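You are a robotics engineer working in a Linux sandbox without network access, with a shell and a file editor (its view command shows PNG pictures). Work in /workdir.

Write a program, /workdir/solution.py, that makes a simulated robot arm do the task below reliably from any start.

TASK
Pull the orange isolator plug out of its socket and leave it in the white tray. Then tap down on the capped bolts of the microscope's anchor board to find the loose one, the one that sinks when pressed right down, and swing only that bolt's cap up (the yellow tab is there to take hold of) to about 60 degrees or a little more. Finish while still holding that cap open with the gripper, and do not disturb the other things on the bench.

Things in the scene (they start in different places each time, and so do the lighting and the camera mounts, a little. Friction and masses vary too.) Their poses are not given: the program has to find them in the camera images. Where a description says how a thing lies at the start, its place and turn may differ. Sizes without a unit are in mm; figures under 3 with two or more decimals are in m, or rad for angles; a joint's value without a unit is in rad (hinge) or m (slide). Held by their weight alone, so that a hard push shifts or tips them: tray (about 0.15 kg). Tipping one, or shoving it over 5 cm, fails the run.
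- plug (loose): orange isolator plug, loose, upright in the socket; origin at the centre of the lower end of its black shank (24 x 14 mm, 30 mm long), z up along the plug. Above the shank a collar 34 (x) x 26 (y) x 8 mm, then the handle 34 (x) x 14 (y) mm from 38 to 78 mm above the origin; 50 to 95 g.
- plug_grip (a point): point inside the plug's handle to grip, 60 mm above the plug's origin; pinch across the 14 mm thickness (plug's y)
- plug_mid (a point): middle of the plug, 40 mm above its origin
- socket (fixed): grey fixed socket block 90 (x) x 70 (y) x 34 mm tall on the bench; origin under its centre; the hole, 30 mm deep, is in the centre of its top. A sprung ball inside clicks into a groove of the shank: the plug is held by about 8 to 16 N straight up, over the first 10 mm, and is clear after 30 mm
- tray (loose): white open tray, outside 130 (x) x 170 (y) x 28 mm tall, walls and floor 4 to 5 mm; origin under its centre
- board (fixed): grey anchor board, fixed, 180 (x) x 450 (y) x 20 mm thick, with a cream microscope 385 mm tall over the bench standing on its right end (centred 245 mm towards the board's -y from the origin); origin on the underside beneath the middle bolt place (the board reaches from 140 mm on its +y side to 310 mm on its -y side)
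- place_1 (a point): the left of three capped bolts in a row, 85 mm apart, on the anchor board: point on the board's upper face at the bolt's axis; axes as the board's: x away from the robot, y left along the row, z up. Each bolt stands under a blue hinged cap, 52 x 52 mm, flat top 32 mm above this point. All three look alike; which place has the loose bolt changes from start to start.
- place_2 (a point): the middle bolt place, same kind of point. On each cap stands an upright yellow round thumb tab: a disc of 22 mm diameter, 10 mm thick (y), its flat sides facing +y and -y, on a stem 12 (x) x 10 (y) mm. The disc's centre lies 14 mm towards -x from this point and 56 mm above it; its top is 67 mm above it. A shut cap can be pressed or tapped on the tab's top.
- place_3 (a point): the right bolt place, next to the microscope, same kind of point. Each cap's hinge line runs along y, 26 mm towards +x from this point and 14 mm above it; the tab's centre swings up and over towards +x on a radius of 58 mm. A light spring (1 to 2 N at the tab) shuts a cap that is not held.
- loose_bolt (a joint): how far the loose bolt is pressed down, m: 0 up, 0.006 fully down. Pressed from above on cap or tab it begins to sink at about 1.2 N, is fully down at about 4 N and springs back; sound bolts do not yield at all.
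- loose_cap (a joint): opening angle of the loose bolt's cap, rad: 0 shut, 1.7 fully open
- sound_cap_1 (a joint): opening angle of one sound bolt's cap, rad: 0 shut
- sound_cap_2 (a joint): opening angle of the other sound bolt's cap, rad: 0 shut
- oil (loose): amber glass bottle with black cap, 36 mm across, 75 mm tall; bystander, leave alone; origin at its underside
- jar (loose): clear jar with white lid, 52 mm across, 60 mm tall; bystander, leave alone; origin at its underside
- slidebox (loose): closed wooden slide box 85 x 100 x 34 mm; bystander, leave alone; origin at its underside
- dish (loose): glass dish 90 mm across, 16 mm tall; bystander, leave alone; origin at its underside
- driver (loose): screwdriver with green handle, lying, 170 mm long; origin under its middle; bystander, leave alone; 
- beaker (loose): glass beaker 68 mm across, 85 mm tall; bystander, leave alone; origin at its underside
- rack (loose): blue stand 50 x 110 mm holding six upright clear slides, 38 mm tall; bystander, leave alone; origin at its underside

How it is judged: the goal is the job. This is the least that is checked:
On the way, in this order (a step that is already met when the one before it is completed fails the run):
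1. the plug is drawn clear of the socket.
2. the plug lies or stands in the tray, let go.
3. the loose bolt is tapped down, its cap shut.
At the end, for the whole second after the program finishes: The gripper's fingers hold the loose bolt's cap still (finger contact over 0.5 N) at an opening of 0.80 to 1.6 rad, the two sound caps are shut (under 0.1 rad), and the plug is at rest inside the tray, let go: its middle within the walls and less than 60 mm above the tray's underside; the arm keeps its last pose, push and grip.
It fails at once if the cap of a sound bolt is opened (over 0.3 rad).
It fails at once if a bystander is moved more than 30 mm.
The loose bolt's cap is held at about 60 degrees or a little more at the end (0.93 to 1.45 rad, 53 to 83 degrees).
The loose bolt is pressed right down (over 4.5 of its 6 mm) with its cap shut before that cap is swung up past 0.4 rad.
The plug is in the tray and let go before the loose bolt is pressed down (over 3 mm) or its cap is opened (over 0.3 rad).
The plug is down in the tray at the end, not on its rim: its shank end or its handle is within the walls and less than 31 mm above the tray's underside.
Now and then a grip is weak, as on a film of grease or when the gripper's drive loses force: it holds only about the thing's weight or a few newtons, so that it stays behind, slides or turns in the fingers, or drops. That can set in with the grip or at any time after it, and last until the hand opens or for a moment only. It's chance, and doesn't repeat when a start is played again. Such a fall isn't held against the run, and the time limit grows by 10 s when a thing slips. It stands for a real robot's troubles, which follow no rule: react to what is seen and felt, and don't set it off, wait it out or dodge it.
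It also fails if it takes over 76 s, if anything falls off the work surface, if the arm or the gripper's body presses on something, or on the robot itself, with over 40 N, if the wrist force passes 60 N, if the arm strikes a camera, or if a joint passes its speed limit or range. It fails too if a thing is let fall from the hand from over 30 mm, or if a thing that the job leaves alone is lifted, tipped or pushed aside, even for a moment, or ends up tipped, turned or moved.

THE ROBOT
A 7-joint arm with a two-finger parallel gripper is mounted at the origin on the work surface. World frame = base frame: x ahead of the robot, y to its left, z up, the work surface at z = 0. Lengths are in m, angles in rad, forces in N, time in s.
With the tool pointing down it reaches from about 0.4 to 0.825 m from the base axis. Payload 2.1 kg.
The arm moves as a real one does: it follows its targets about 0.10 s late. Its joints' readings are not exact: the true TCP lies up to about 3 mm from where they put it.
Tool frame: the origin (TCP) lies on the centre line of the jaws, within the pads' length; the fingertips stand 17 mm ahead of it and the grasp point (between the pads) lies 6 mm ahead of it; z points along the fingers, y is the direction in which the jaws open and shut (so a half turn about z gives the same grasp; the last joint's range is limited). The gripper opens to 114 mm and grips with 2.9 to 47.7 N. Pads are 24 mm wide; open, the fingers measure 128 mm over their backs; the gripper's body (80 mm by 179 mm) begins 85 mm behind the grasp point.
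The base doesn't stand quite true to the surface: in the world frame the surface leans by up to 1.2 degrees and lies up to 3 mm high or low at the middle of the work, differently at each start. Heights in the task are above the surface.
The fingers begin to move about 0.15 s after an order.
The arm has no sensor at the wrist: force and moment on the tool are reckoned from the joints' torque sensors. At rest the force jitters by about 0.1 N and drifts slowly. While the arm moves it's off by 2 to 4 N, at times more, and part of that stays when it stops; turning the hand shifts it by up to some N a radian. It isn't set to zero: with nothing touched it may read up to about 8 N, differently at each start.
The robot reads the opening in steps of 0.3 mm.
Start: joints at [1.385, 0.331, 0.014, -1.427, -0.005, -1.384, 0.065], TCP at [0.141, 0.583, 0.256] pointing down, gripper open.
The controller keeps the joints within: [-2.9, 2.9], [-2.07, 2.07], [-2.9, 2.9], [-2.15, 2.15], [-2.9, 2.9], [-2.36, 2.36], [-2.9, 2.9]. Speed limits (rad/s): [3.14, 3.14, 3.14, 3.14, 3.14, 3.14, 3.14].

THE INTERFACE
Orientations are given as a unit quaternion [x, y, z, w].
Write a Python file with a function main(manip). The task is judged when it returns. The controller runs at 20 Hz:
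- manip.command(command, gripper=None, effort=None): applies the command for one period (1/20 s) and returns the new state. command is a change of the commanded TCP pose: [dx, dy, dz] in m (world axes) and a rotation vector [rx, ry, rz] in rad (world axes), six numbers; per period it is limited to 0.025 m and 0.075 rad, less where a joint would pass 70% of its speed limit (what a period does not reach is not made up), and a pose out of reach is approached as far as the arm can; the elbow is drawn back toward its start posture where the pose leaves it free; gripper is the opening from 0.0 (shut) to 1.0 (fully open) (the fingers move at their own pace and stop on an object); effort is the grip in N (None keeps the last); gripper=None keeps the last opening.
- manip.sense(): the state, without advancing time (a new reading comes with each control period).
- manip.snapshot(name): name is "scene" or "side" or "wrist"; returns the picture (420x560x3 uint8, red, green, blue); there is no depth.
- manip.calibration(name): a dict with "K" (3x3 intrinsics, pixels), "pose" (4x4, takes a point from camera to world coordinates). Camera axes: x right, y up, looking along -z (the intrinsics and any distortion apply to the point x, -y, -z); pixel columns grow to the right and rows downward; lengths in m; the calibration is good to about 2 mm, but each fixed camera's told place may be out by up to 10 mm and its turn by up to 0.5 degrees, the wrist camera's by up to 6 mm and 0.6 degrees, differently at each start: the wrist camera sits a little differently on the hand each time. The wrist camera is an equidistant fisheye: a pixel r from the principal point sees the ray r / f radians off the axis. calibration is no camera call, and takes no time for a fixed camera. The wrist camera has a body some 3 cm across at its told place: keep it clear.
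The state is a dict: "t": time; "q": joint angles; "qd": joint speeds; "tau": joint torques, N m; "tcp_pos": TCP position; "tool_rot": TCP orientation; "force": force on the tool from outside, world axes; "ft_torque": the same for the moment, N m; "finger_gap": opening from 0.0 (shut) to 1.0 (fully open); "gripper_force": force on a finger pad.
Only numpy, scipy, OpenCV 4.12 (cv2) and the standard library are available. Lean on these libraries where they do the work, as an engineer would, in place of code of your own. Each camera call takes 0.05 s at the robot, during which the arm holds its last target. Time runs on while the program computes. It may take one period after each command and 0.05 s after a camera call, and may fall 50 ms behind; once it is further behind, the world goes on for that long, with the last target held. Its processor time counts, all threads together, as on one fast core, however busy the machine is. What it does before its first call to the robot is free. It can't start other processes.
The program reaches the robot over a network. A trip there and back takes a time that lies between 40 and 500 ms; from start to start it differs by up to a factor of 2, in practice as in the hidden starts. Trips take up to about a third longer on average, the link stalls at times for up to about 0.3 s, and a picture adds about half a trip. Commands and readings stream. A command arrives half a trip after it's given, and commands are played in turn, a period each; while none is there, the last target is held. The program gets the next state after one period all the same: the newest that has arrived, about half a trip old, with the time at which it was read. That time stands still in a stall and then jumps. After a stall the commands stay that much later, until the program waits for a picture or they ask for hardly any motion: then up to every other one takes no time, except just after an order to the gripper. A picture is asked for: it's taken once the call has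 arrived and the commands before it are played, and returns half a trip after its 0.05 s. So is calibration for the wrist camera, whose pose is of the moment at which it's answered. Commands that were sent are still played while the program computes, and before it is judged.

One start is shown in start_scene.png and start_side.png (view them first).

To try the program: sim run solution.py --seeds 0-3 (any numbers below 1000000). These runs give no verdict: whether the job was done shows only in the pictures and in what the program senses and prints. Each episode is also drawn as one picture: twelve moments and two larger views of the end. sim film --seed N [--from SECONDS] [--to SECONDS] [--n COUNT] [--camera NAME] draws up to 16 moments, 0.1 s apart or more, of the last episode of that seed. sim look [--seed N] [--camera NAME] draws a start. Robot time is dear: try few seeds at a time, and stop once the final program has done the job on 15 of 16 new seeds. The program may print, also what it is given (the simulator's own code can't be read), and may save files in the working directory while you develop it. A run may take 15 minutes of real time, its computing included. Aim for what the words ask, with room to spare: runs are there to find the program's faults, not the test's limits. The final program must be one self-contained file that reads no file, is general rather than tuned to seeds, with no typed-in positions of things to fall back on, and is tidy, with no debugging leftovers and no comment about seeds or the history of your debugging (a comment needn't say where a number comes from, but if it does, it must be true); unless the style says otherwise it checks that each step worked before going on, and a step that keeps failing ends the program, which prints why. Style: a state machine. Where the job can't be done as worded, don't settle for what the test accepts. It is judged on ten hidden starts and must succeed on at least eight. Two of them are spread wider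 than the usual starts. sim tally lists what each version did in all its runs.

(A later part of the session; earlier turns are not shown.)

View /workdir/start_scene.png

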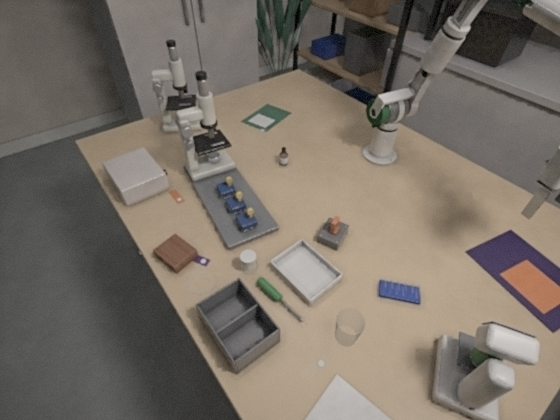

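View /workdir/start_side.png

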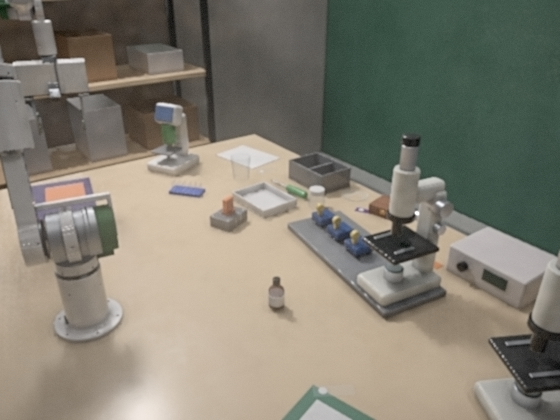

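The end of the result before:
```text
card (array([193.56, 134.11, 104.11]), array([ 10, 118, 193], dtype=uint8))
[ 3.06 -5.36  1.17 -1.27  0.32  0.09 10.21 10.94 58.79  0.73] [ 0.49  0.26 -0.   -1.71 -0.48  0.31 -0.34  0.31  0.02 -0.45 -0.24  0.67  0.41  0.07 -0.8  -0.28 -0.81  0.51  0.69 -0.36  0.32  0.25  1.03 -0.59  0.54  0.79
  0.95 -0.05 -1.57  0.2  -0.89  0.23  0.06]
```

```bash
cd /workdir; cat > solution.py <<'E'
"""Move the isolator plug to the tray, find the loose bolt by tapping, hold its cap open.

The fixed cameras give rough places, the wrist camera exact ones, and the force
reading guards every move that ends in contact. `Job` is the state machine.
Units are m, rad, N and s.
"""
from collections import Counter, namedtuple
from itertools import product

import cv2
import numpy as np
from scipy.ndimage import map_coordinates
from scipy.optimize import least_squares, minimize
from scipy.spatial.transform import Rotation

cv2.setNumThreads(1)

UP = np.array([0.0, 0.0, 1.0])
PERIOD = 0.05

# ------------------------------------------------------------------ geometry

REACH = (0.41, 0.80)        # distance from the base axis, tool pointing down
FULL_GAP = 0.114
TIP_AHEAD = 0.017           # fingertips ahead of the TCP
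GRASP_AHEAD = 0.006         # grasp point ahead of the TCP
PAD_HALF_WIDTH = 0.0105     # the pads as they look in the wrist camera
PAD_LENGTH = 0.058

PLUG_IN_SOCKET = 0.004      # height of the seated plug's origin
TRAY_SIZE = np.array([0.130, 0.170])
TRAY_WALL = 0.005
TRAY_HEIGHT = 0.028

BOLT_PITCH = 0.085
BOLT_TRAVEL = 0.006
TAB_HEIGHT = 0.076          # centre of a tab's disc above the bench
TAB_RADIUS = 0.011
TAB_THICKNESS = 0.010
TAB_TO_HINGE = np.array([0.040, 0.0, -0.042])


def box(low, high):
    return np.array(list(product(*zip(low, high))), float)


def disc(radius, thickness):
    return np.array([[radius * np.cos(a), y, radius * np.sin(a)]
                     for a in np.linspace(0, 2 * np.pi, 20, endpoint=False)
                     for y in (-thickness / 2, thickness / 2)])


# Convex parts. The plug's are about its origin, a cap's about the centre of its tab.
PLUG_ORANGE = [box((-0.017, -0.013, 0.030), (0.017, 0.013, 0.038)),
               box((-0.017, -0.007, 0.038), (0.017, 0.007, 0.078))]
PLUG_SHANK = box((-0.012, -0.007, 0.0), (0.012, 0.007, 0.030))
TAB = [disc(TAB_RADIUS, TAB_THICKNESS), box((-0.006, -0.005, -0.024), (0.006, 0.005, 0.0))]
TAB_OFFSETS = [np.array([0.0, y, 0.0]) for y in (BOLT_PITCH, 0.0, -BOLT_PITCH)]
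TAB_ROW = [part + offset for offset in TAB_OFFSETS for part in TAB]


class Pose(namedtuple("Pose", "pos rot")):
    def at(self, points):
        """Points of this frame in its parent frame."""
        return self.pos + np.asarray(points, float) @ self.rot.as_matrix().T

    def local(self, points):
        return (np.asarray(points, float) - self.pos) @ self.rot.as_matrix()

    def times(self, other):
        return Pose(self.at(other.pos), self.rot * other.rot)

    def inverse(self):
        return Pose(self.local(np.zeros(3)), self.rot.inv())

    def nudged(self, change):
        """Shifted by change[:3] and turned about its own origin by change[3:6]."""
        return Pose(self.pos + change[:3], Rotation.from_rotvec(change[3:6]) * self.rot)


def turn(axis, angle):
    return Rotation.from_euler(axis, angle)


def heading(vector):
    return np.arctan2(vector[1], vector[0])


def pointing_down(yaw):
    """Tool orientation with the fingers down and the wrist camera towards `yaw`."""
    return turn("z", yaw) * turn("x", np.pi)


def outward(yaw, place):
    """Of `yaw` and its half turn, the one that points away from the base at `place`."""
    return heading(place) + (yaw - heading(place) + np.pi / 2) % np.pi - np.pi / 2


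def within_reach(point):
    radius = np.hypot(point[0], point[1])
    return np.append(point[:2] * np.clip(radius, *REACH) / radius, point[2])


def swung(angle):
    """Pose of a cap opened by `angle`, in the frame of the shut one."""
    rot = turn("y", angle)
    return Pose(TAB_TO_HINGE - rot.apply(TAB_TO_HINGE), rot)


# ------------------------------------------------------------------- pictures

BENCH_COLOUR = np.array([162.0, 145.0, 120.0])


def ramp(values, low, high):
    return np.clip((values - low) / (high - low), 0, 1).astype(np.float32)


class View:
    """A picture, balanced on the bench's colour, and the camera that took it."""

    def __init__(self, image, intrinsics, pose, fisheye):
        self.focal, self.centre = intrinsics[0][0], np.asarray(intrinsics)[:2, 2]
        self.pose, self.fisheye = pose, fisheye
        sample = np.ascontiguousarray(image[::4, ::4])
        bench = cv2.inRange(cv2.cvtColor(sample, cv2.COLOR_RGB2HSV), (11, 40, 80), (25, 110, 255))
        colour = np.median(sample[bench > 0], axis=0) if bench.any() else BENCH_COLOUR
        smooth = cv2.GaussianBlur(image.astype(np.float32), (0, 0), 0.7)
        self.r, self.g, self.b = cv2.split(smooth * np.float32(BENCH_COLOUR / colour))

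    def orange(self):
        r, g, b = self.r, self.g, self.b
        return ramp((r - g - 0.7 * np.abs(g - b)) / (np.minimum(r, 150) + 30), 0.0, 0.15)

    def yellow(self):
        r, g, b = self.r, self.g, self.b
        return ramp((g - b - 1.5 * np.abs(r - g)) / (np.minimum(g, 150) + 30), 0.0, 0.20)

    def blue(self):
        return ramp((self.b - np.maximum(self.r, self.g)) / (self.b + 30), 0.03, 0.15)

    def neutral(self):
        return ramp(np.abs(self.r - self.b) / (self.r + self.b + 10), 0.11, 0.05)

    def white(self):
        return self.neutral() * ramp(self.g, 85, 125)

    def dark_grey(self):
        return self.neutral() * ramp(self.g, 150, 115)

    def flat(self, points):
        """World points on the ideal pinhole plane, in pixels from its centre."""
        cam = self.pose.local(points)
        return self.focal * cam[..., :2] * (1, -1) / np.maximum(-cam[..., 2:], 1e-3)

    def project(self, points):
        flat = self.flat(points)
        if self.fisheye:
            tangent = np.linalg.norm(flat, axis=-1, keepdims=True) / self.focal + 1e-9
            flat = flat * np.arctan(tangent) / tangent
        return flat + self.centre

    def flatten(self, pixels):
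        flat = np.asarray(pixels, float) - self.centre
        if self.fisheye:
            angle = np.linalg.norm(flat, axis=-1, keepdims=True) / self.focal + 1e-9
            flat = flat * np.tan(angle) / angle
        return flat

    def on_level(self, flat, height):
        """Where the ray through a point of the pinhole plane comes down to `height`."""
        ray = self.pose.rot.apply([flat[0], -flat[1], -self.focal])
        return self.pose.pos + ray * (height - self.pose.pos[2]) / ray[2]

    def sample(self, layer, points):
        pixels = self.project(points)
        return map_coordinates(layer, [pixels[..., 1], pixels[..., 0]], order=1)

    def blobs(self, layer, height, smallest, largest):
        """(place at `height`, outline on the pinhole plane) of patches of a given true area."""
        fine = cv2.resize(layer, None, fx=2, fy=2, interpolation=cv2.INTER_LINEAR)
        mask = cv2.morphologyEx(np.uint8(fine > 0.5), cv2.MORPH_OPEN, np.ones((3, 3), np.uint8))
        found = []
        for contour in cv2.findContours(mask, cv2.RETR_EXTERNAL, cv2.CHAIN_APPROX_NONE)[0]:
            if len(contour) < 40:
                continue
            outline = self.flatten(contour[::len(contour) // 40, 0] / 2 - 0.25)
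            place = self.on_level(outline.mean(axis=0), height)
            scale = self.pose.local(place)[2] / self.focal
            if smallest < cv2.contourArea(np.float32(outline)) * scale ** 2 < largest:
                found.append((place, outline))
        return found


# ------------------------------------------------- rough search by patterns

# A layer of a pattern: its colour, its height, and rectangles (x, y, size x, size y, weight).
Layer = namedtuple("Layer", "colour height rectangles")

SOCKET_PATTERN = [
    Layer(View.orange, 0.060, [(0, 0, 0.025, 0.025, 1.0), (0, 0, 0.110, 0.110, -1.0)]),
    Layer(View.dark_grey, 0.028, [(0, 0, 0.080, 0.080, 1.0), (0, 0, 0.180, 0.180, -0.7)])]
PLUG_PATTERN = [
    Layer(View.orange, 0.020, [(0, 0, 0.030, 0.030, 1.0), (0, 0, 0.110, 0.110, -1.0)])]
TRAY_PATTERN = [
    Layer(View.white, 0.020, [(0, 0, *TRAY_SIZE, 2.0), (0, 0, *(TRAY_SIZE + 0.06), -2.0)])]
CAPS_PATTERN = [
    Layer(View.yellow, TAB_HEIGHT, [(0, y, 0.018, 0.018, 0.5) for _, y, _ in TAB_OFFSETS]),
    Layer(View.blue, 0.046, [(0.014, y, 0.050, 0.050, 0.33) for _, y, _ in TAB_OFFSETS]
          + [(0.014, 0, 0.120, 0.280, -0.7)])]
YAWS = np.radians(np.arange(-90, 90, 5))


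def find_pattern(views, pattern, yaws, centre=(0.5, 0.0), half_size=(0.35, 0.65), cell=0.005):
    """Match a pattern against top-down maps of the views: (pose on the bench, score)."""
    xs, ys = (np.arange(c - h, c + h, cell) for c, h in zip(centre, half_size))
    x, y = np.meshgrid(xs, ys, indexing="ij")
    maps = []
    for layer in pattern:
        points = np.dstack([x, y, np.full_like(x, layer.height)])
        maps.append(np.mean([cv2.remap(layer.colour(view), np.float32(view.project(points)),
                                       None, cv2.INTER_LINEAR) for view in views], axis=0))
    reachable = np.abs(np.hypot(x, y) - np.mean(REACH)) < np.ptp(REACH) / 2 + 0.06
    span = np.arange(-round(0.15 / cell), round(0.15 / cell) + 1) * cell
    dx, dy = np.meshgrid(span, span, indexing="ij")
    best = (None, -np.inf)
    for yaw in yaws:
        u, v = dx * np.cos(yaw) + dy * np.sin(yaw), dy * np.cos(yaw) - dx * np.sin(yaw)
        score = np.where(reachable, 0.0, -10.0)
        for layer, top_down in zip(pattern, maps):
            kernel = np.zeros(u.shape, np.float32)
            for cx, cy, size_x, size_y, weight in layer.rectangles:
                inside = (ramp(size_x / 2 - np.abs(u - cx), -cell / 2, cell / 2)
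                          * ramp(size_y / 2 - np.abs(v - cy), -cell / 2, cell / 2))
                kernel += weight * inside / inside.sum()
            score += cv2.filter2D(top_down, -1, kernel, borderType=cv2.BORDER_CONSTANT)
        peak = np.unravel_index(np.argmax(score), score.shape)
        if score[peak] > best[1]:
            best = (Pose(np.array([x[peak], y[peak], 0.0]), turn("z", yaw)), score[peak])
    return best


# ------------------------------------------------------ exact fits to outlines

def distance_to_silhouette(points, projected_parts):
    """Signed distance in pixels from points to a union of convex shapes, negative inside."""
    distances = []
    for corners in projected_parts:
        hull = corners[cv2.convexHull(np.float32(corners), returnPoints=False)[:, 0]]
        edges = np.diff(hull, axis=0, append=hull[:1])
        normals = edges[:, ::-1] * (1, -1) / (np.linalg.norm(edges, axis=1, keepdims=True) + 1e-9)
        distances.append((points @ normals.T - (hull * normals).sum(axis=1)).max(axis=1))
    return np.min(distances, axis=0)


def fit_outlines(parts, sightings, guess, slack, rounds=20):
    """Fit a shape to (view, outline) pairs: (pose, typical misfit in pixels).

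    `slack` is the expected error of the guess, three shifts and three turns.
    A seventh unknown takes up the blur that widens or narrows an outline.
    """
    slack = np.append(slack, 0.3)
    corners = np.vstack(parts)
    cuts = np.cumsum([len(part) for part in parts])[:-1]

    def residuals(unknowns):
        change = unknowns * slack
        world = guess.nudged(change).at(corners)
        misfit = [distance_to_silhouette(outline, np.split(view.flat(world), cuts)) - change[6]
                  for view, outline in sightings]
        return np.concatenate(misfit + [unknowns])

    def robust(squares):
        """Cauchy loss on the outline's points, plain squares on the prior."""
        loss = np.array([np.log1p(squares), 1 / (1 + squares), -1 / (1 + squares) ** 2])
        loss[:, -7:] = squares[-7:], np.ones(7), np.zeros(7)
        return loss

    rough = least_squares(residuals, np.zeros(7), max_nfev=rounds // 2, ftol=1e-2)
    fit = least_squares(residuals, rough.x, loss=robust, max_nfev=rounds, ftol=1e-3)
    return guess.nudged(fit.x * slack), np.mean(np.minimum(np.abs(fit.fun[:-7]), 3.0))


def fit_mount(views, told, gap):
    """Correct the wrist camera's pose on the hand from the edges of the two pads.

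    Returns the mount and the contrast of the least distinct edge.
    """
    brightness = np.mean([view.r for view in views], axis=0)
    along = np.linspace(0.08, 0.92, 16)[:, None]
    inner, outer = [], []
    for side in (-1, 1):
        corner = np.array([-PAD_HALF_WIDTH, side * (gap / 2 + 0.0005), TIP_AHEAD])
        across = np.array([0.0, side * 0.0007, 0.0])
        for edge in ([2 * PAD_HALF_WIDTH, 0, 0], [0, 0, -PAD_LENGTH]):
            inner.append(corner + along * edge + across)
            outer.append(corner + along * edge - across)
    points = np.array([inner, outer])
    camera = View(np.zeros((4, 4, 3), np.uint8), views[0].intrinsics, told, True)

    def contrast(seen):
        pad, behind = np.moveaxis(camera.sample(brightness, seen), -3, 0)
        return np.tanh((behind - pad) / 60).mean(axis=-1)

    steps = np.arange(-0.010, 0.0101, 0.001)
    shifts = np.array(list(product(steps, steps, steps[2::2][:-1])))
    scores = contrast(points - shifts[:, None, None, None]).sum(axis=-1)
    slack = np.array([0.004] * 3 + [0.006] * 3)

    def cost(unknowns):
        camera.pose = told.nudged(unknowns * slack)
        return 0.004 * unknowns @ unknowns - contrast(points).sum()

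    start = np.append(shifts[np.argmax(scores)], np.zeros(3)) / slack
    fit = minimize(cost, start, method="Nelder-Mead", options={
        "initial_simplex": np.vstack([start, start + 0.2 * np.eye(6)]), "maxfev": 300})
    camera.pose = told.nudged(fit.x * slack)
    return camera.pose, contrast(points).min()
E
sed -i 's/        self.pose, self.fisheye = pose, fisheye/        self.intrinsics, self.pose, self.fisheye = intrinsics, pose, fisheye/' solution.py
for s in $(seq 0 23); do f=$(sim look --seed $s --camera side| awk '{print $2}'); cp $f d/look/side_$s.png; done
cat > t2.py <<'E'
import pickle,time
from solution import *
np.set_printoptions(precision=2,suppress=True,linewidth=160)
o=pickle.load(open('d/p0.pkl','rb'))
P=lambda T:Pose(T[:3,3],Rotation.from_matrix(T[:3,:3]))
for cam,sl in (('scene',np.s_[40:380,110:500]),('side',np.s_[80:360,130:520])):
  out=[]
  for s in range(24):
    im=cv2.imread(f'd/look/{cam}_{s}.png');c=o[cam][1]
    v=View(im[...,::-1].copy(),c['K'],P(c['pose']),False);t=time.time();sc=[]
    for pat,y,z,col in((SOCKET_PATTERN,[0],.06,(0,0,255)),(TRAY_PATTERN,YAWS[::2],.02,(0,255,0)),(CAPS_PATTERN,YAWS,.076,(255,0,255))):
        p,q=find_pattern([v],pat,y);sc.append(q)
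        pts=[[0,0,z]] if pat is SOCKET_PATTERN else [[a*.065,b*.085,z] for a in(-1,1) for b in (-1,1)] if pat is TRAY_PATTERN else [[0,a*.085,z] for a in(-1,0,1)]
        for u in v.project(p.at(pts)): cv2.circle(im,np.int32(u),4,col)
    print(cam,s,np.array(sc),round(time.time()-t,2));out.append(im[sl])
  cv2.imwrite(f'm_{cam}.png',np.vstack([np.hstack(out[i:i+5]) for i in range(4,24,5)]))
E
python3 t2.py
cat > t3.py <<'E'
import pickle,time
from solution import *
np.set_printoptions(precision=2,suppress=True,linewidth=160)
P=lambda T:Pose(T[:3,3],Rotation.from_matrix(T[:3,:3]))
p,l=pickle.load(open('d/p1.pkl','rb'))
tool=lambda st:Pose(st['tcp_pos'],Rotation.from_quat(st['tool_rot']))
told=tool(p[0][3]).inverse().times(P(p[0][2]['pose']));K=p[0][2]['K']
V=[View(x[1],K,None,True) for x in p[:8]]
for idx in ([0],[1],[2],[3],[0,2],[0,1]):
    t=time.time();m,c=fit_mount([V[i] for i in idx],told,.114);print(idx,(m.pos-told.pos)*1e3,(m.rot*told.rot.inv()).as_rotvec(degrees=True),c,time.time()-t, told.at(m.local([0,0,.017]))*1e3)
for mm in (told,m):
  for v,x in zip(V,p): v.pose=tool(x[3]).times(mm)
  S={}
  for k in (1,2,3,5):
    v=V[k];b=v.blobs(v.orange(),.06,3e-4,4e-3);pl,ol=min(b,key=lambda x:np.linalg.norm(x[0][:2]-[.51,.16]));S[k]=(v,ol)
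    t=time.time()
    f=min((fit_outlines(PLUG_ORANGE,[(v,ol)],Pose(np.r_[pl[:2],.004],turn('z',a)),[.02,.02,.004,.012,.012,1]) for a in (0,1.05,2.1)),key=lambda x:x[1])
    print(k,len(b),f[0].at([0,0,.06])*1e3,f[0].rot.as_euler('xyz',degrees=True),f[1],time.time()-t)
  f=fit_outlines(PLUG_ORANGE,[S[1],S[3]],f[0],[.02,.02,.005,.012,.012,1]);print(f[0].at([0,0,.06])*1e3,f[0].rot.as_euler('xyz',degrees=True),f[1])
  for k in (5,6):
    v=V[k];t=time.time();g,q=find_pattern([v],CAPS_PATTERN,YAWS,(.45,-.08),(.15,.2));b=v.blobs(v.yellow(),.076,1e-4,1e-3)
    f=fit_outlines(TAB_ROW,[(v,np.vstack([x[1] for x in b]))],Pose(g.pos+UP*.076,g.rot),[.02,.02,.006,.012,.012,.2])
    print(k,q,len(b),f[0].pos*1e3,f[0].rot.as_euler('xyz',degrees=True),f[1],time.time()-t)
print(find_pattern([V[1]],TRAY_PATTERN,YAWS,(.5,.35),(.2,.2)))
cv2.imwrite('m.png',np.vstack([np.hstack([V[1].orange(),V[3].orange(),V[1].white()]),np.hstack([V[6].yellow(),V[6].blue(),V[1].dark_grey()])])*255)
E
python3 t3.py
```

View /workdir/m_scene.png

View /workdir/m_side.png

View /workdir/m.png

```text
scene 0 [1.1  0.82 1.34] 0.17
scene 1 [1.16 0.73 1.51] 0.16
scene 2 [1.18 0.86 1.22] 0.16
scene 3 [1.09 0.85 0.89] 0.16
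scene 4 [1.01 0.76 0.69] 0.16
scene 5 [1.09 0.83 1.03] 0.16
scene 6 [0.95 0.71 0.99] 0.16
scene 7 [1.11 0.77 1.34] 0.17
scene 8 [0.92 0.53 0.57] 0.16
scene 9 [1.09 0.81 0.89] 0.16
scene 10 [1.   0.8  1.41] 0.16
scene 11 [1.01 0.69 1.43] 0.16
scene 12 [1.14 0.82 1.05] 0.16
scene 13 [1.08 0.85 1.27] 0.16
scene 14 [1.02 0.83 0.84] 0.16
scene 15 [1.2  0.79 1.59] 0.16
scene 16 [1.09 0.8  1.3 ] 0.16
scene 17 [1.12 0.78 1.15] 0.17
scene 18 [1.12 0.7  1.22] 0.15
scene 19 [1.09 0.83 0.75] 0.16
scene 20 [1.06 0.71 0.89] 0.16
scene 21 [1.05 0.81 0.97] 0.15
scene 22 [0.95 0.87 0.94] 0.15
scene 23 [1.   0.77 1.05] 0.16
side 0 [1.04 0.75 1.57] 0.16
side 1 [1.02 0.7  1.68] 0.15
side 2 [0.82 0.66 1.02] 0.15
side 3 [0.88 0.72 0.6 ] 0.16
side 4 [0.86 0.62 0.85] 0.16
side 5 [0.88 0.75 0.98] 0.16
side 6 [1.1  0.76 1.52] 0.16
side 7 [1.11 0.75 0.87] 0.16
side 8 [1.13 0.67 1.38] 0.16
side 9 [0.9  0.63 0.6 ] 0.16
side 10 [0.92 0.6  1.43] 0.16
side 11 [0.91 0.71 1.63] 0.17
side 12 [1.16 0.71 1.62] 0.16
side 13 [0.93 0.74 1.28] 0.16
side 14 [1.15 0.72 1.13] 0.16
side 15 [1.09 0.7  1.53] 0.16
side 16 [1.14 0.61 1.68] 0.16
side 17 [1.   0.69 1.31] 0.16
side 18 [1.05 0.66 1.56] 0.16
side 19 [1.01 0.71 0.7 ] 0.16
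side 20 [1.12 0.7  1.29] 0.16
side 21 [1.01 0.69 0.76] 0.16
side 22 [0.87 0.75 0.62] 0.16
side 23 [1.01 0.67 1.26] 0.16
[0] [ 3.41 -3.05  0.76] [-0.3   0.6   0.54] 0.47906917 0.09356236457824707 [-5.05  2.82 15.6 ]
[1] [ 4.34 -3.4   1.88] [-0.33  0.04  0.43] 0.60430324 0.06515908241271973 [-4.26  2.94 15.22]
[2] [ 4.68 -3.04  1.75] [-0.28 -0.07  0.55] 0.37171674 0.06555342674255371 [-4.23  2.89 15.46]
[3] [ 4.19 -3.91  1.49] [-0.42  0.17  0.25] 0.43369967 0.06323719024658203 [-4.6   2.93 15.47]
[0, 2] [ 4.09 -3.37  1.33] [-0.37  0.26  0.49] 0.4116277 0.06776213645935059 [-4.7   2.86 15.49]
[0, 1] [ 4.17 -3.24  1.46] [-0.32  0.22  0.49] 0.53420395 0.06185746192932129 [-4.62  2.88 15.4 ]
1 3 [522.55 166.79  69.94] [  0.77   0.39 -21.34] 0.42769519236040987 0.03822207450866699
2 3 [521.04 164.28  70.91] [  1.11   0.15 -21.31] 0.30726781542464365 0.02735114097595215
3 1 [525.11 163.66  74.17] [ -0.44  -0.32 158.57] 0.3291558986825287 0.033041954040527344
5 1 [520.9  166.71  69.05] [ -0.39  -0.25 -19.82] 0.3804926648108 0.029640674591064453
[524.49 166.5   81.53] [ -0.15  -0.15 -21.23] 1.2182535096395755
5 1.8785083889961243 4 [469.75 -89.34  78.88] [ 0.25  0.04 13.74] 0.9565376252358854 0.10265946388244629
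6 1.751649022102356 3 [468.95 -88.93  80.48] [ 1.25  0.36 13.65] 0.5011925881359465 0.07030534744262695
1 3 [527.24 168.41  70.74] [  0.49   0.45 -21.85] 0.3490752371276077 0.03579974174499512
2 3 [526.11 166.79  70.3 ] [  0.92   0.03 -21.82] 0.2891972986715674 0.03410649299621582
3 1 [524.31 169.13  73.16] [  0.54   0.08 -21.9 ] 0.31791654150229776 0.03705096244812012
5 1 [526.91 168.8   68.42] [ -0.35  -0.36 -20.11] 0.38231011073281707 0.026302337646484375
[524.6  169.    72.76] [  0.56  -0.29 -21.95] 0.9306147913359054
5 1.837310791015625 4 [473.29 -86.26  76.32] [-0.98 -0.22 13.44] 0.9914732526940944 0.10431814193725586
6 1.7495911121368408 3 [472.82 -85.17  78.97] [ 0.98  0.25 13.14] 0.4985802133660969 0.07388067245483398
(Pose(pos=array([0.55, 0.41, 0.  ]), rot=Rotation.from_matrix(array([[1., 0., 0.],
                            [0., 1., 0.],
                            [0., 0., 1.]]))), np.float64(0.759789764881134))
[ WARN:0@1.343] global loadsave.cpp:1063 imwrite_ Unsupported depth image for selected encoder is fallbacked to CV_8U.
```

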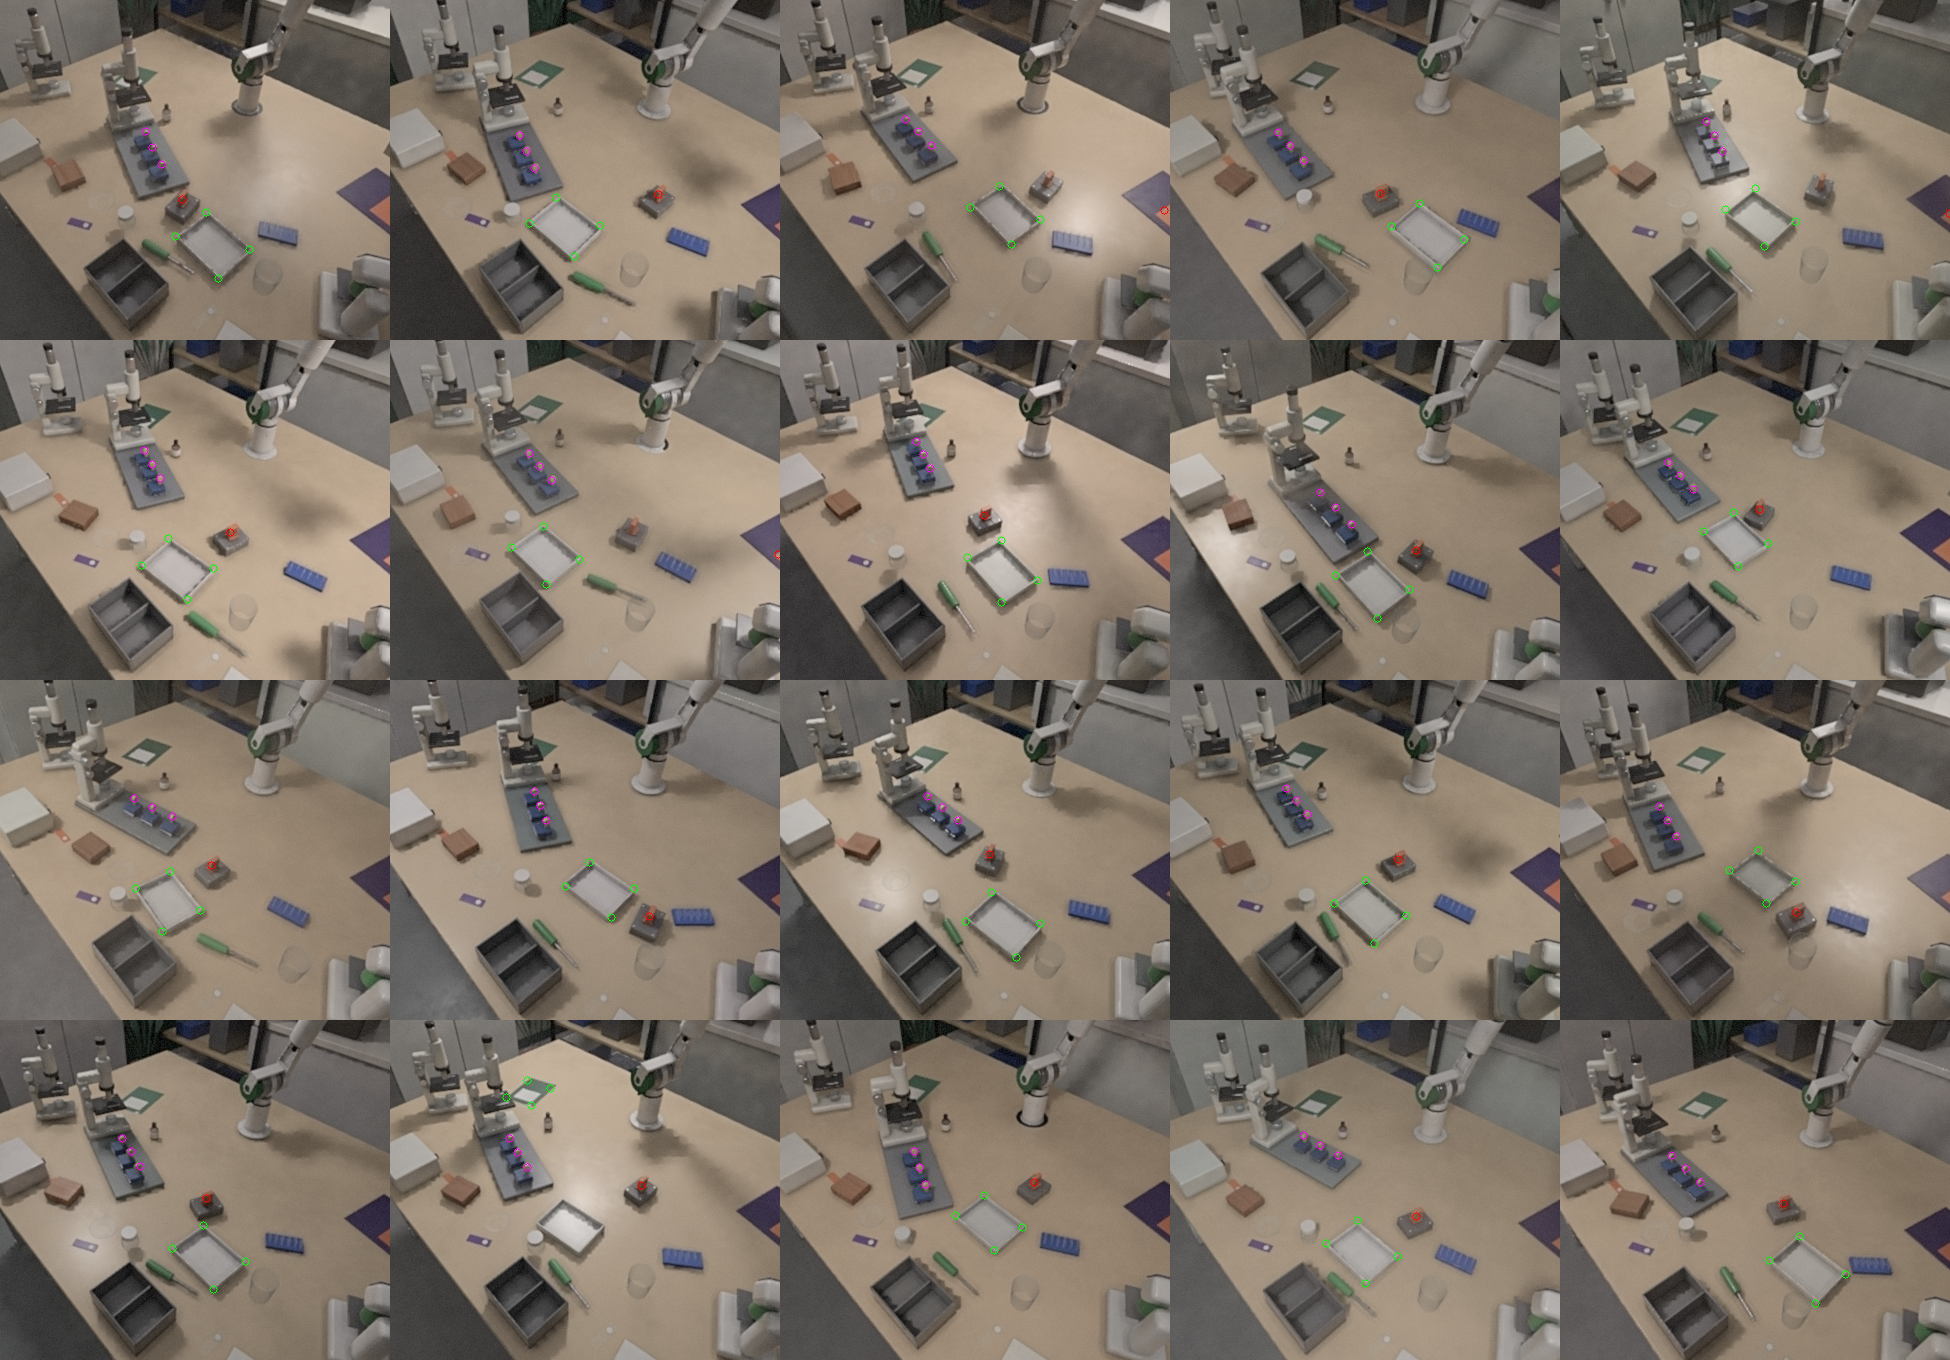

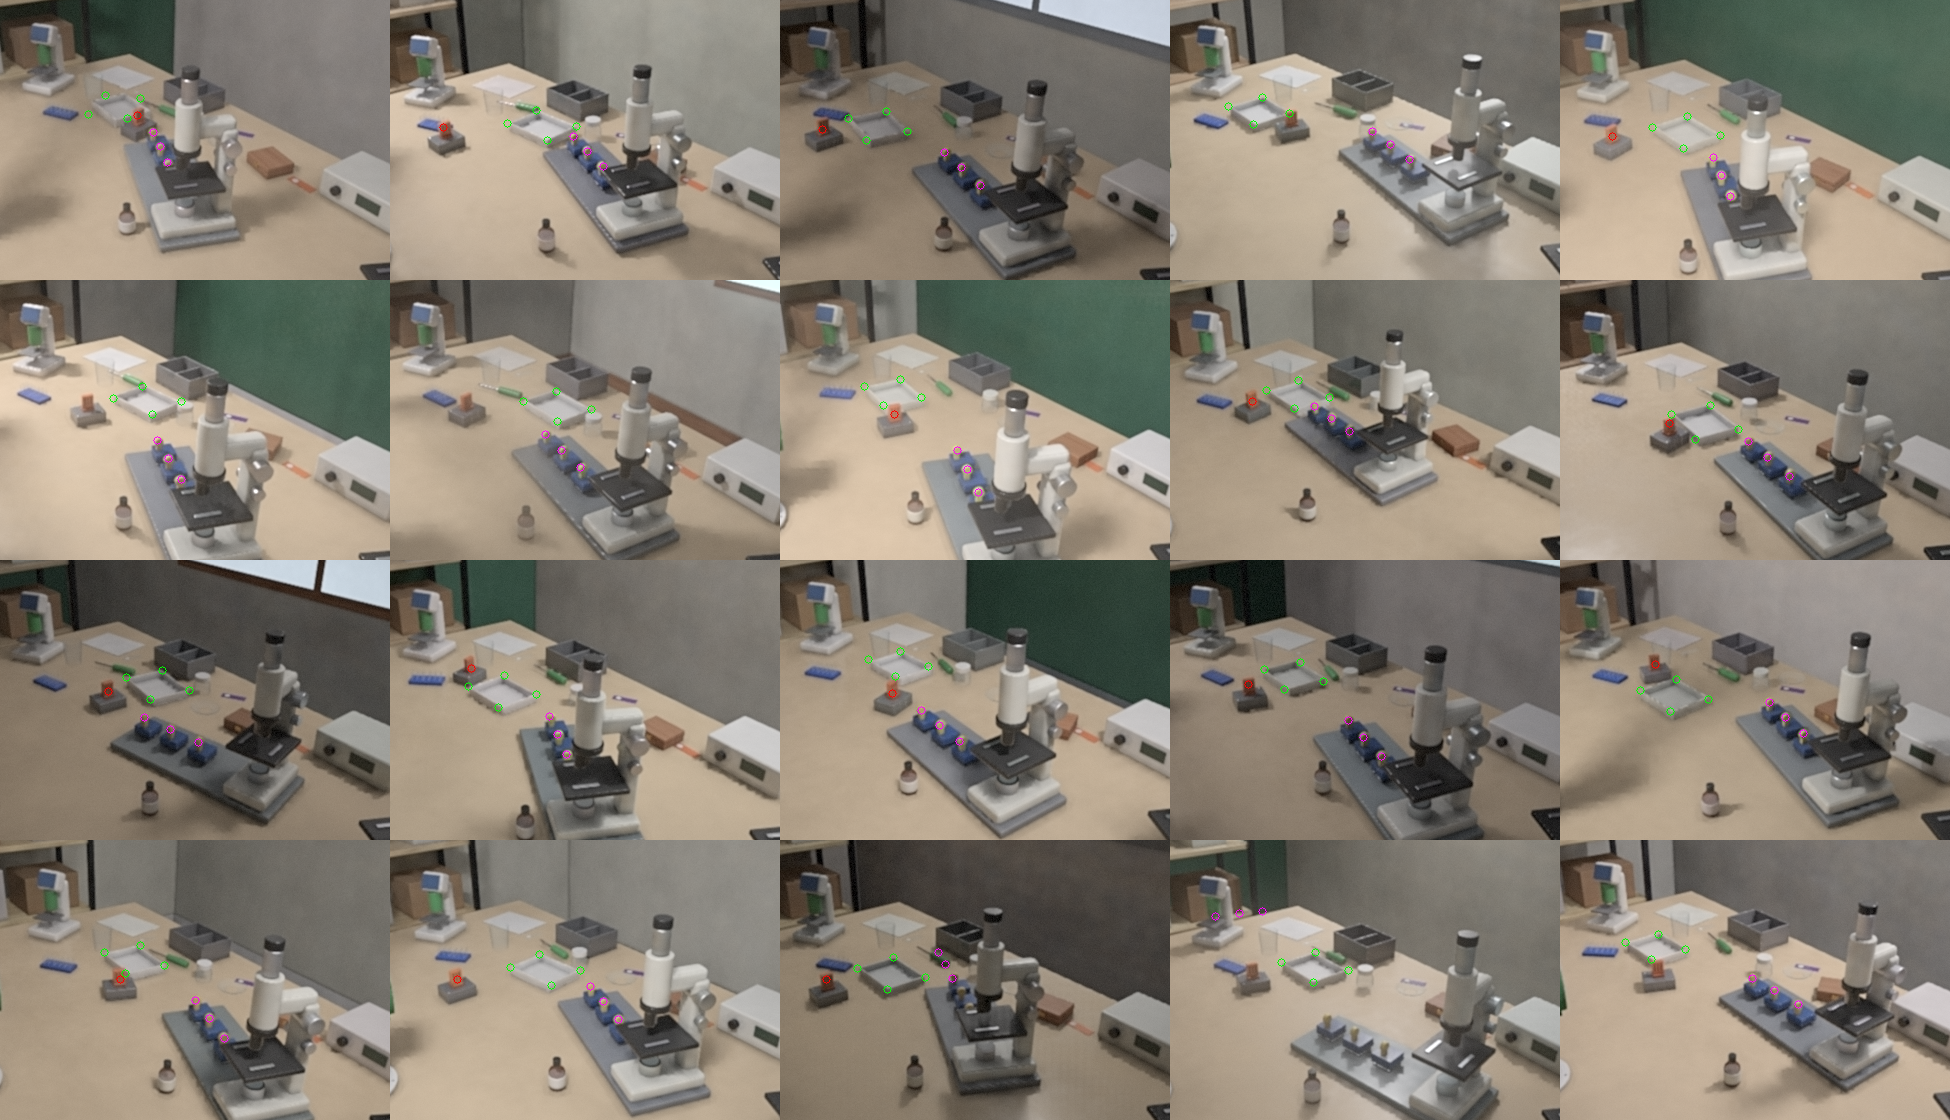

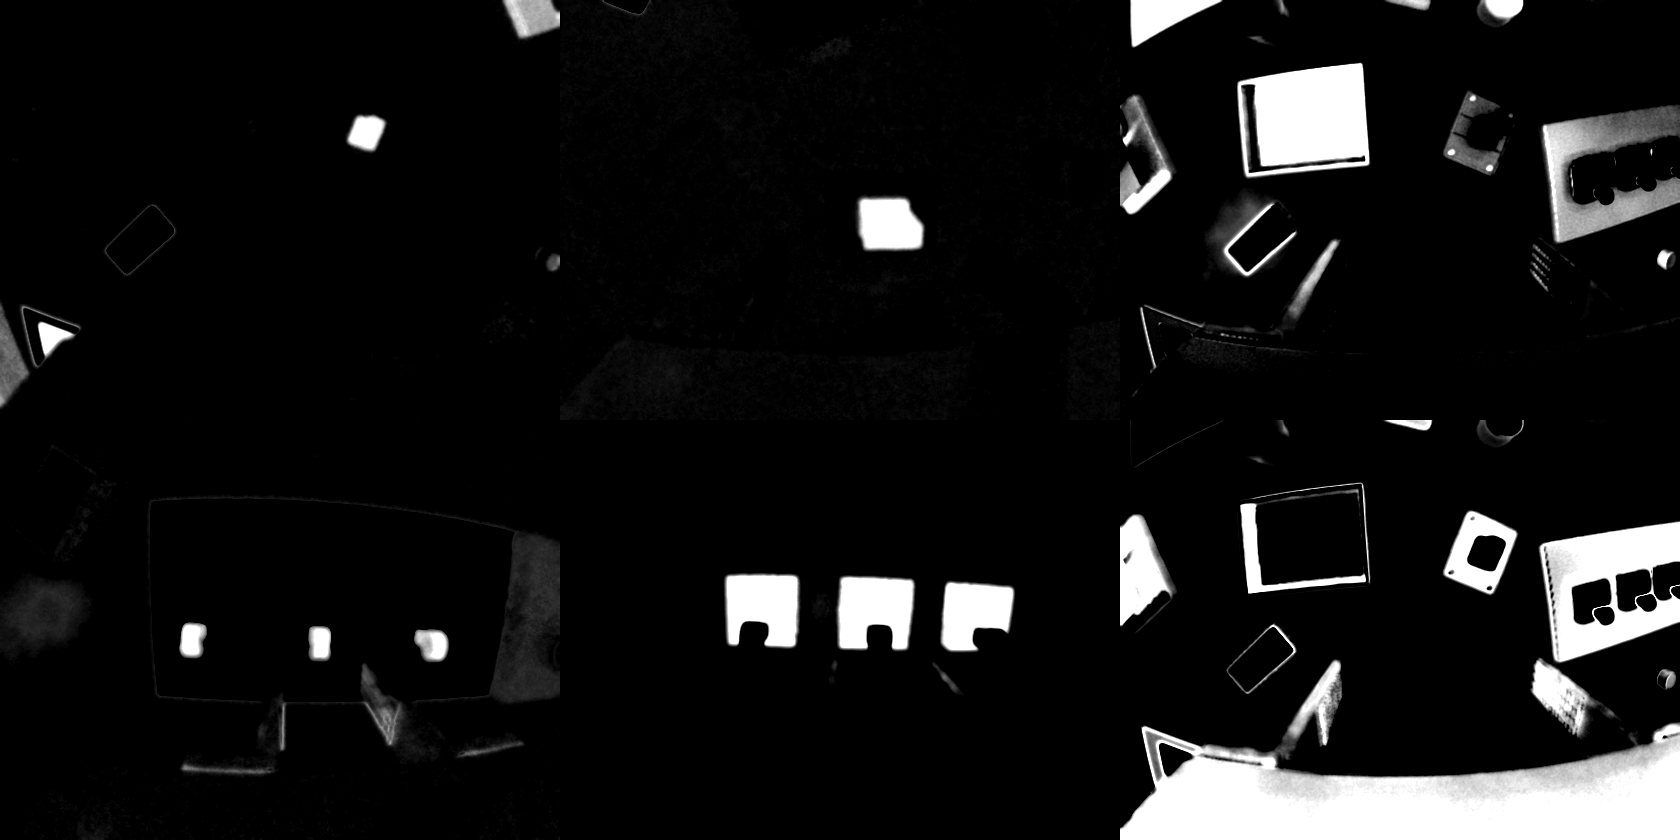

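```bash
cd /workdir; python3 - <<'E'
s=open('solution.py').read()
s=s.replace("score += cv2.filter2D(top_down, -1, kernel, borderType=cv2.BORDER_CONSTANT)","score += cv2.filter2D(top_down, -1, kernel, borderType=cv2.BORDER_REPLICATE)")
s=s.replace('''    def flat(self, points):''','''    def edges(self):
        slopes = [cv2.Sobel(self.b, -1, *order) / 8 for order in ((1, 0), (0, 1))]
        return ramp(np.hypot(*slopes) / (self.b + 30), 0.01, 0.05)

    def flat(self, points):''')
s=s.replace('''    Layer(View.white, 0.020, [(0, 0, *TRAY_SIZE, 2.0), (0, 0, *(TRAY_SIZE + 0.06), -2.0)])]''','''    Layer(View.white, 0.020, [(0, 0, *TRAY_SIZE, 1.8), (0, 0, *(TRAY_SIZE + 0.06), -1.5)]),
    Layer(View.edges, 0.024, [(0, side * TRAY_SIZE[1] / 2, TRAY_SIZE[0], 0.010, 0.15)
                              for side in (-1, 1)]
          + [(side * TRAY_SIZE[0] / 2, 0, 0.010, TRAY_SIZE[1], 0.15) for side in (-1, 1)]
          + [(0, 0, *(TRAY_SIZE - 0.07), -0.6)])]''')
s=s.replace("Layer(View.orange, 0.060, [(0, 0, 0.025, 0.025, 1.0), (0, 0, 0.110, 0.110, -1.0)])","Layer(View.orange, 0.060, [(0, 0, 0.025, 0.025, 1.0), (0, 0, 0.110, 0.110, -1.5)])")
s=s.replace("(0, 0, 0.080, 0.080, 1.0), (0, 0, 0.180, 0.180, -0.7)","(0, 0, 0.080, 0.080, 1.5), (0, 0, 0.180, 0.180, -1.5)")
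s=s.replace("slack = np.append(slack, 0.3)","slack = np.append(slack, 1.0)")
s=s.replace("    return guess.nudged(fit.x * slack), np.mean","    print('   grow',fit.x[6])\n    return guess.nudged(fit.x * slack), np.mean")
open('solution.py','w').write(s)
E
python3 t2.py >/dev/null; sed -i 's/for mm in (told,m)/for mm in (m,)/; s/\[S\[1\],S\[3\]\]/[S[2],S[3]]/' t3.py; python3 t3.py
```

View /workdir/m_scene.png

```text
[0] [ 3.41 -3.05  0.76] [-0.3   0.6   0.54] 0.47906917 0.09700441360473633 [-5.05  2.82 15.6 ]
[1] [ 4.34 -3.4   1.88] [-0.33  0.04  0.43] 0.60430324 0.0736844539642334 [-4.26  2.94 15.22]
[2] [ 4.68 -3.04  1.75] [-0.28 -0.07  0.55] 0.37171674 0.0720369815826416 [-4.23  2.89 15.46]
[3] [ 4.19 -3.91  1.49] [-0.42  0.17  0.25] 0.43369967 0.07183384895324707 [-4.6   2.93 15.47]
[0, 2] [ 4.09 -3.37  1.33] [-0.37  0.26  0.49] 0.4116277 0.07035136222839355 [-4.7   2.86 15.49]
[0, 1] [ 4.17 -3.24  1.46] [-0.32  0.22  0.49] 0.53420395 0.06945371627807617 [-4.62  2.88 15.4 ]
   grow 1.3782107033581028
   grow 1.7325478177708047
   grow 1.3791380211036848
1 3 [527.22 166.73  64.65] [ -0.26  -0.01 157.87] 0.29567438059054296 0.03243207931518555
   grow 1.0169439297582987
   grow 0.46222720364797015
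   grow 1.0191883617077993
2 3 [525.12 166.38  65.79] [  0.61   0.11 -21.68] 0.2749575365990951 0.033380985260009766
   grow 1.3120892065215852
   grow 2.045838802740246
   grow 1.3130001860946354
3 1 [524.65 167.09  67.21] [  0.22   0.02 -21.7 ] 0.3105192304689418 0.03939700126647949
   grow 0.6322528378672492
   grow 1.8233927759871307
   grow 0.6321757049391802
5 1 [527.02 170.32  65.46] [  0.24   0.3  160.03] 0.3831508128540039 0.025681257247924805
   grow 1.336204360681095
[524.89 166.29  64.98] [ -0.42  -0.29 158.28] 0.3295684670498939
   grow 0.30593394222171855
5 1.837310791015625 4 [473.54 -85.97  77.66] [-0.03  0.06 13.24] 0.9555210815688674 0.12266135215759277
   grow -1.0315343617068222
6 1.7495911121368408 3 [472.88 -85.16  79.17] [ 1.09  0.05 13.1 ] 0.4812633543895974 0.07933211326599121
(Pose(pos=array([0.55, 0.4 , 0.  ]), rot=Rotation.from_matrix(array([[ 1.  , -0.09,  0.  ],
                            [ 0.09,  1.  ,  0.  ],
                            [ 0.  ,  0.  ,  1.  ]]))), np.float64(1.3404316306114197))
[ WARN:0@1.134] global loadsave.cpp:1063 imwrite_ Unsupported depth image for selected encoder is fallbacked to CV_8U.
```

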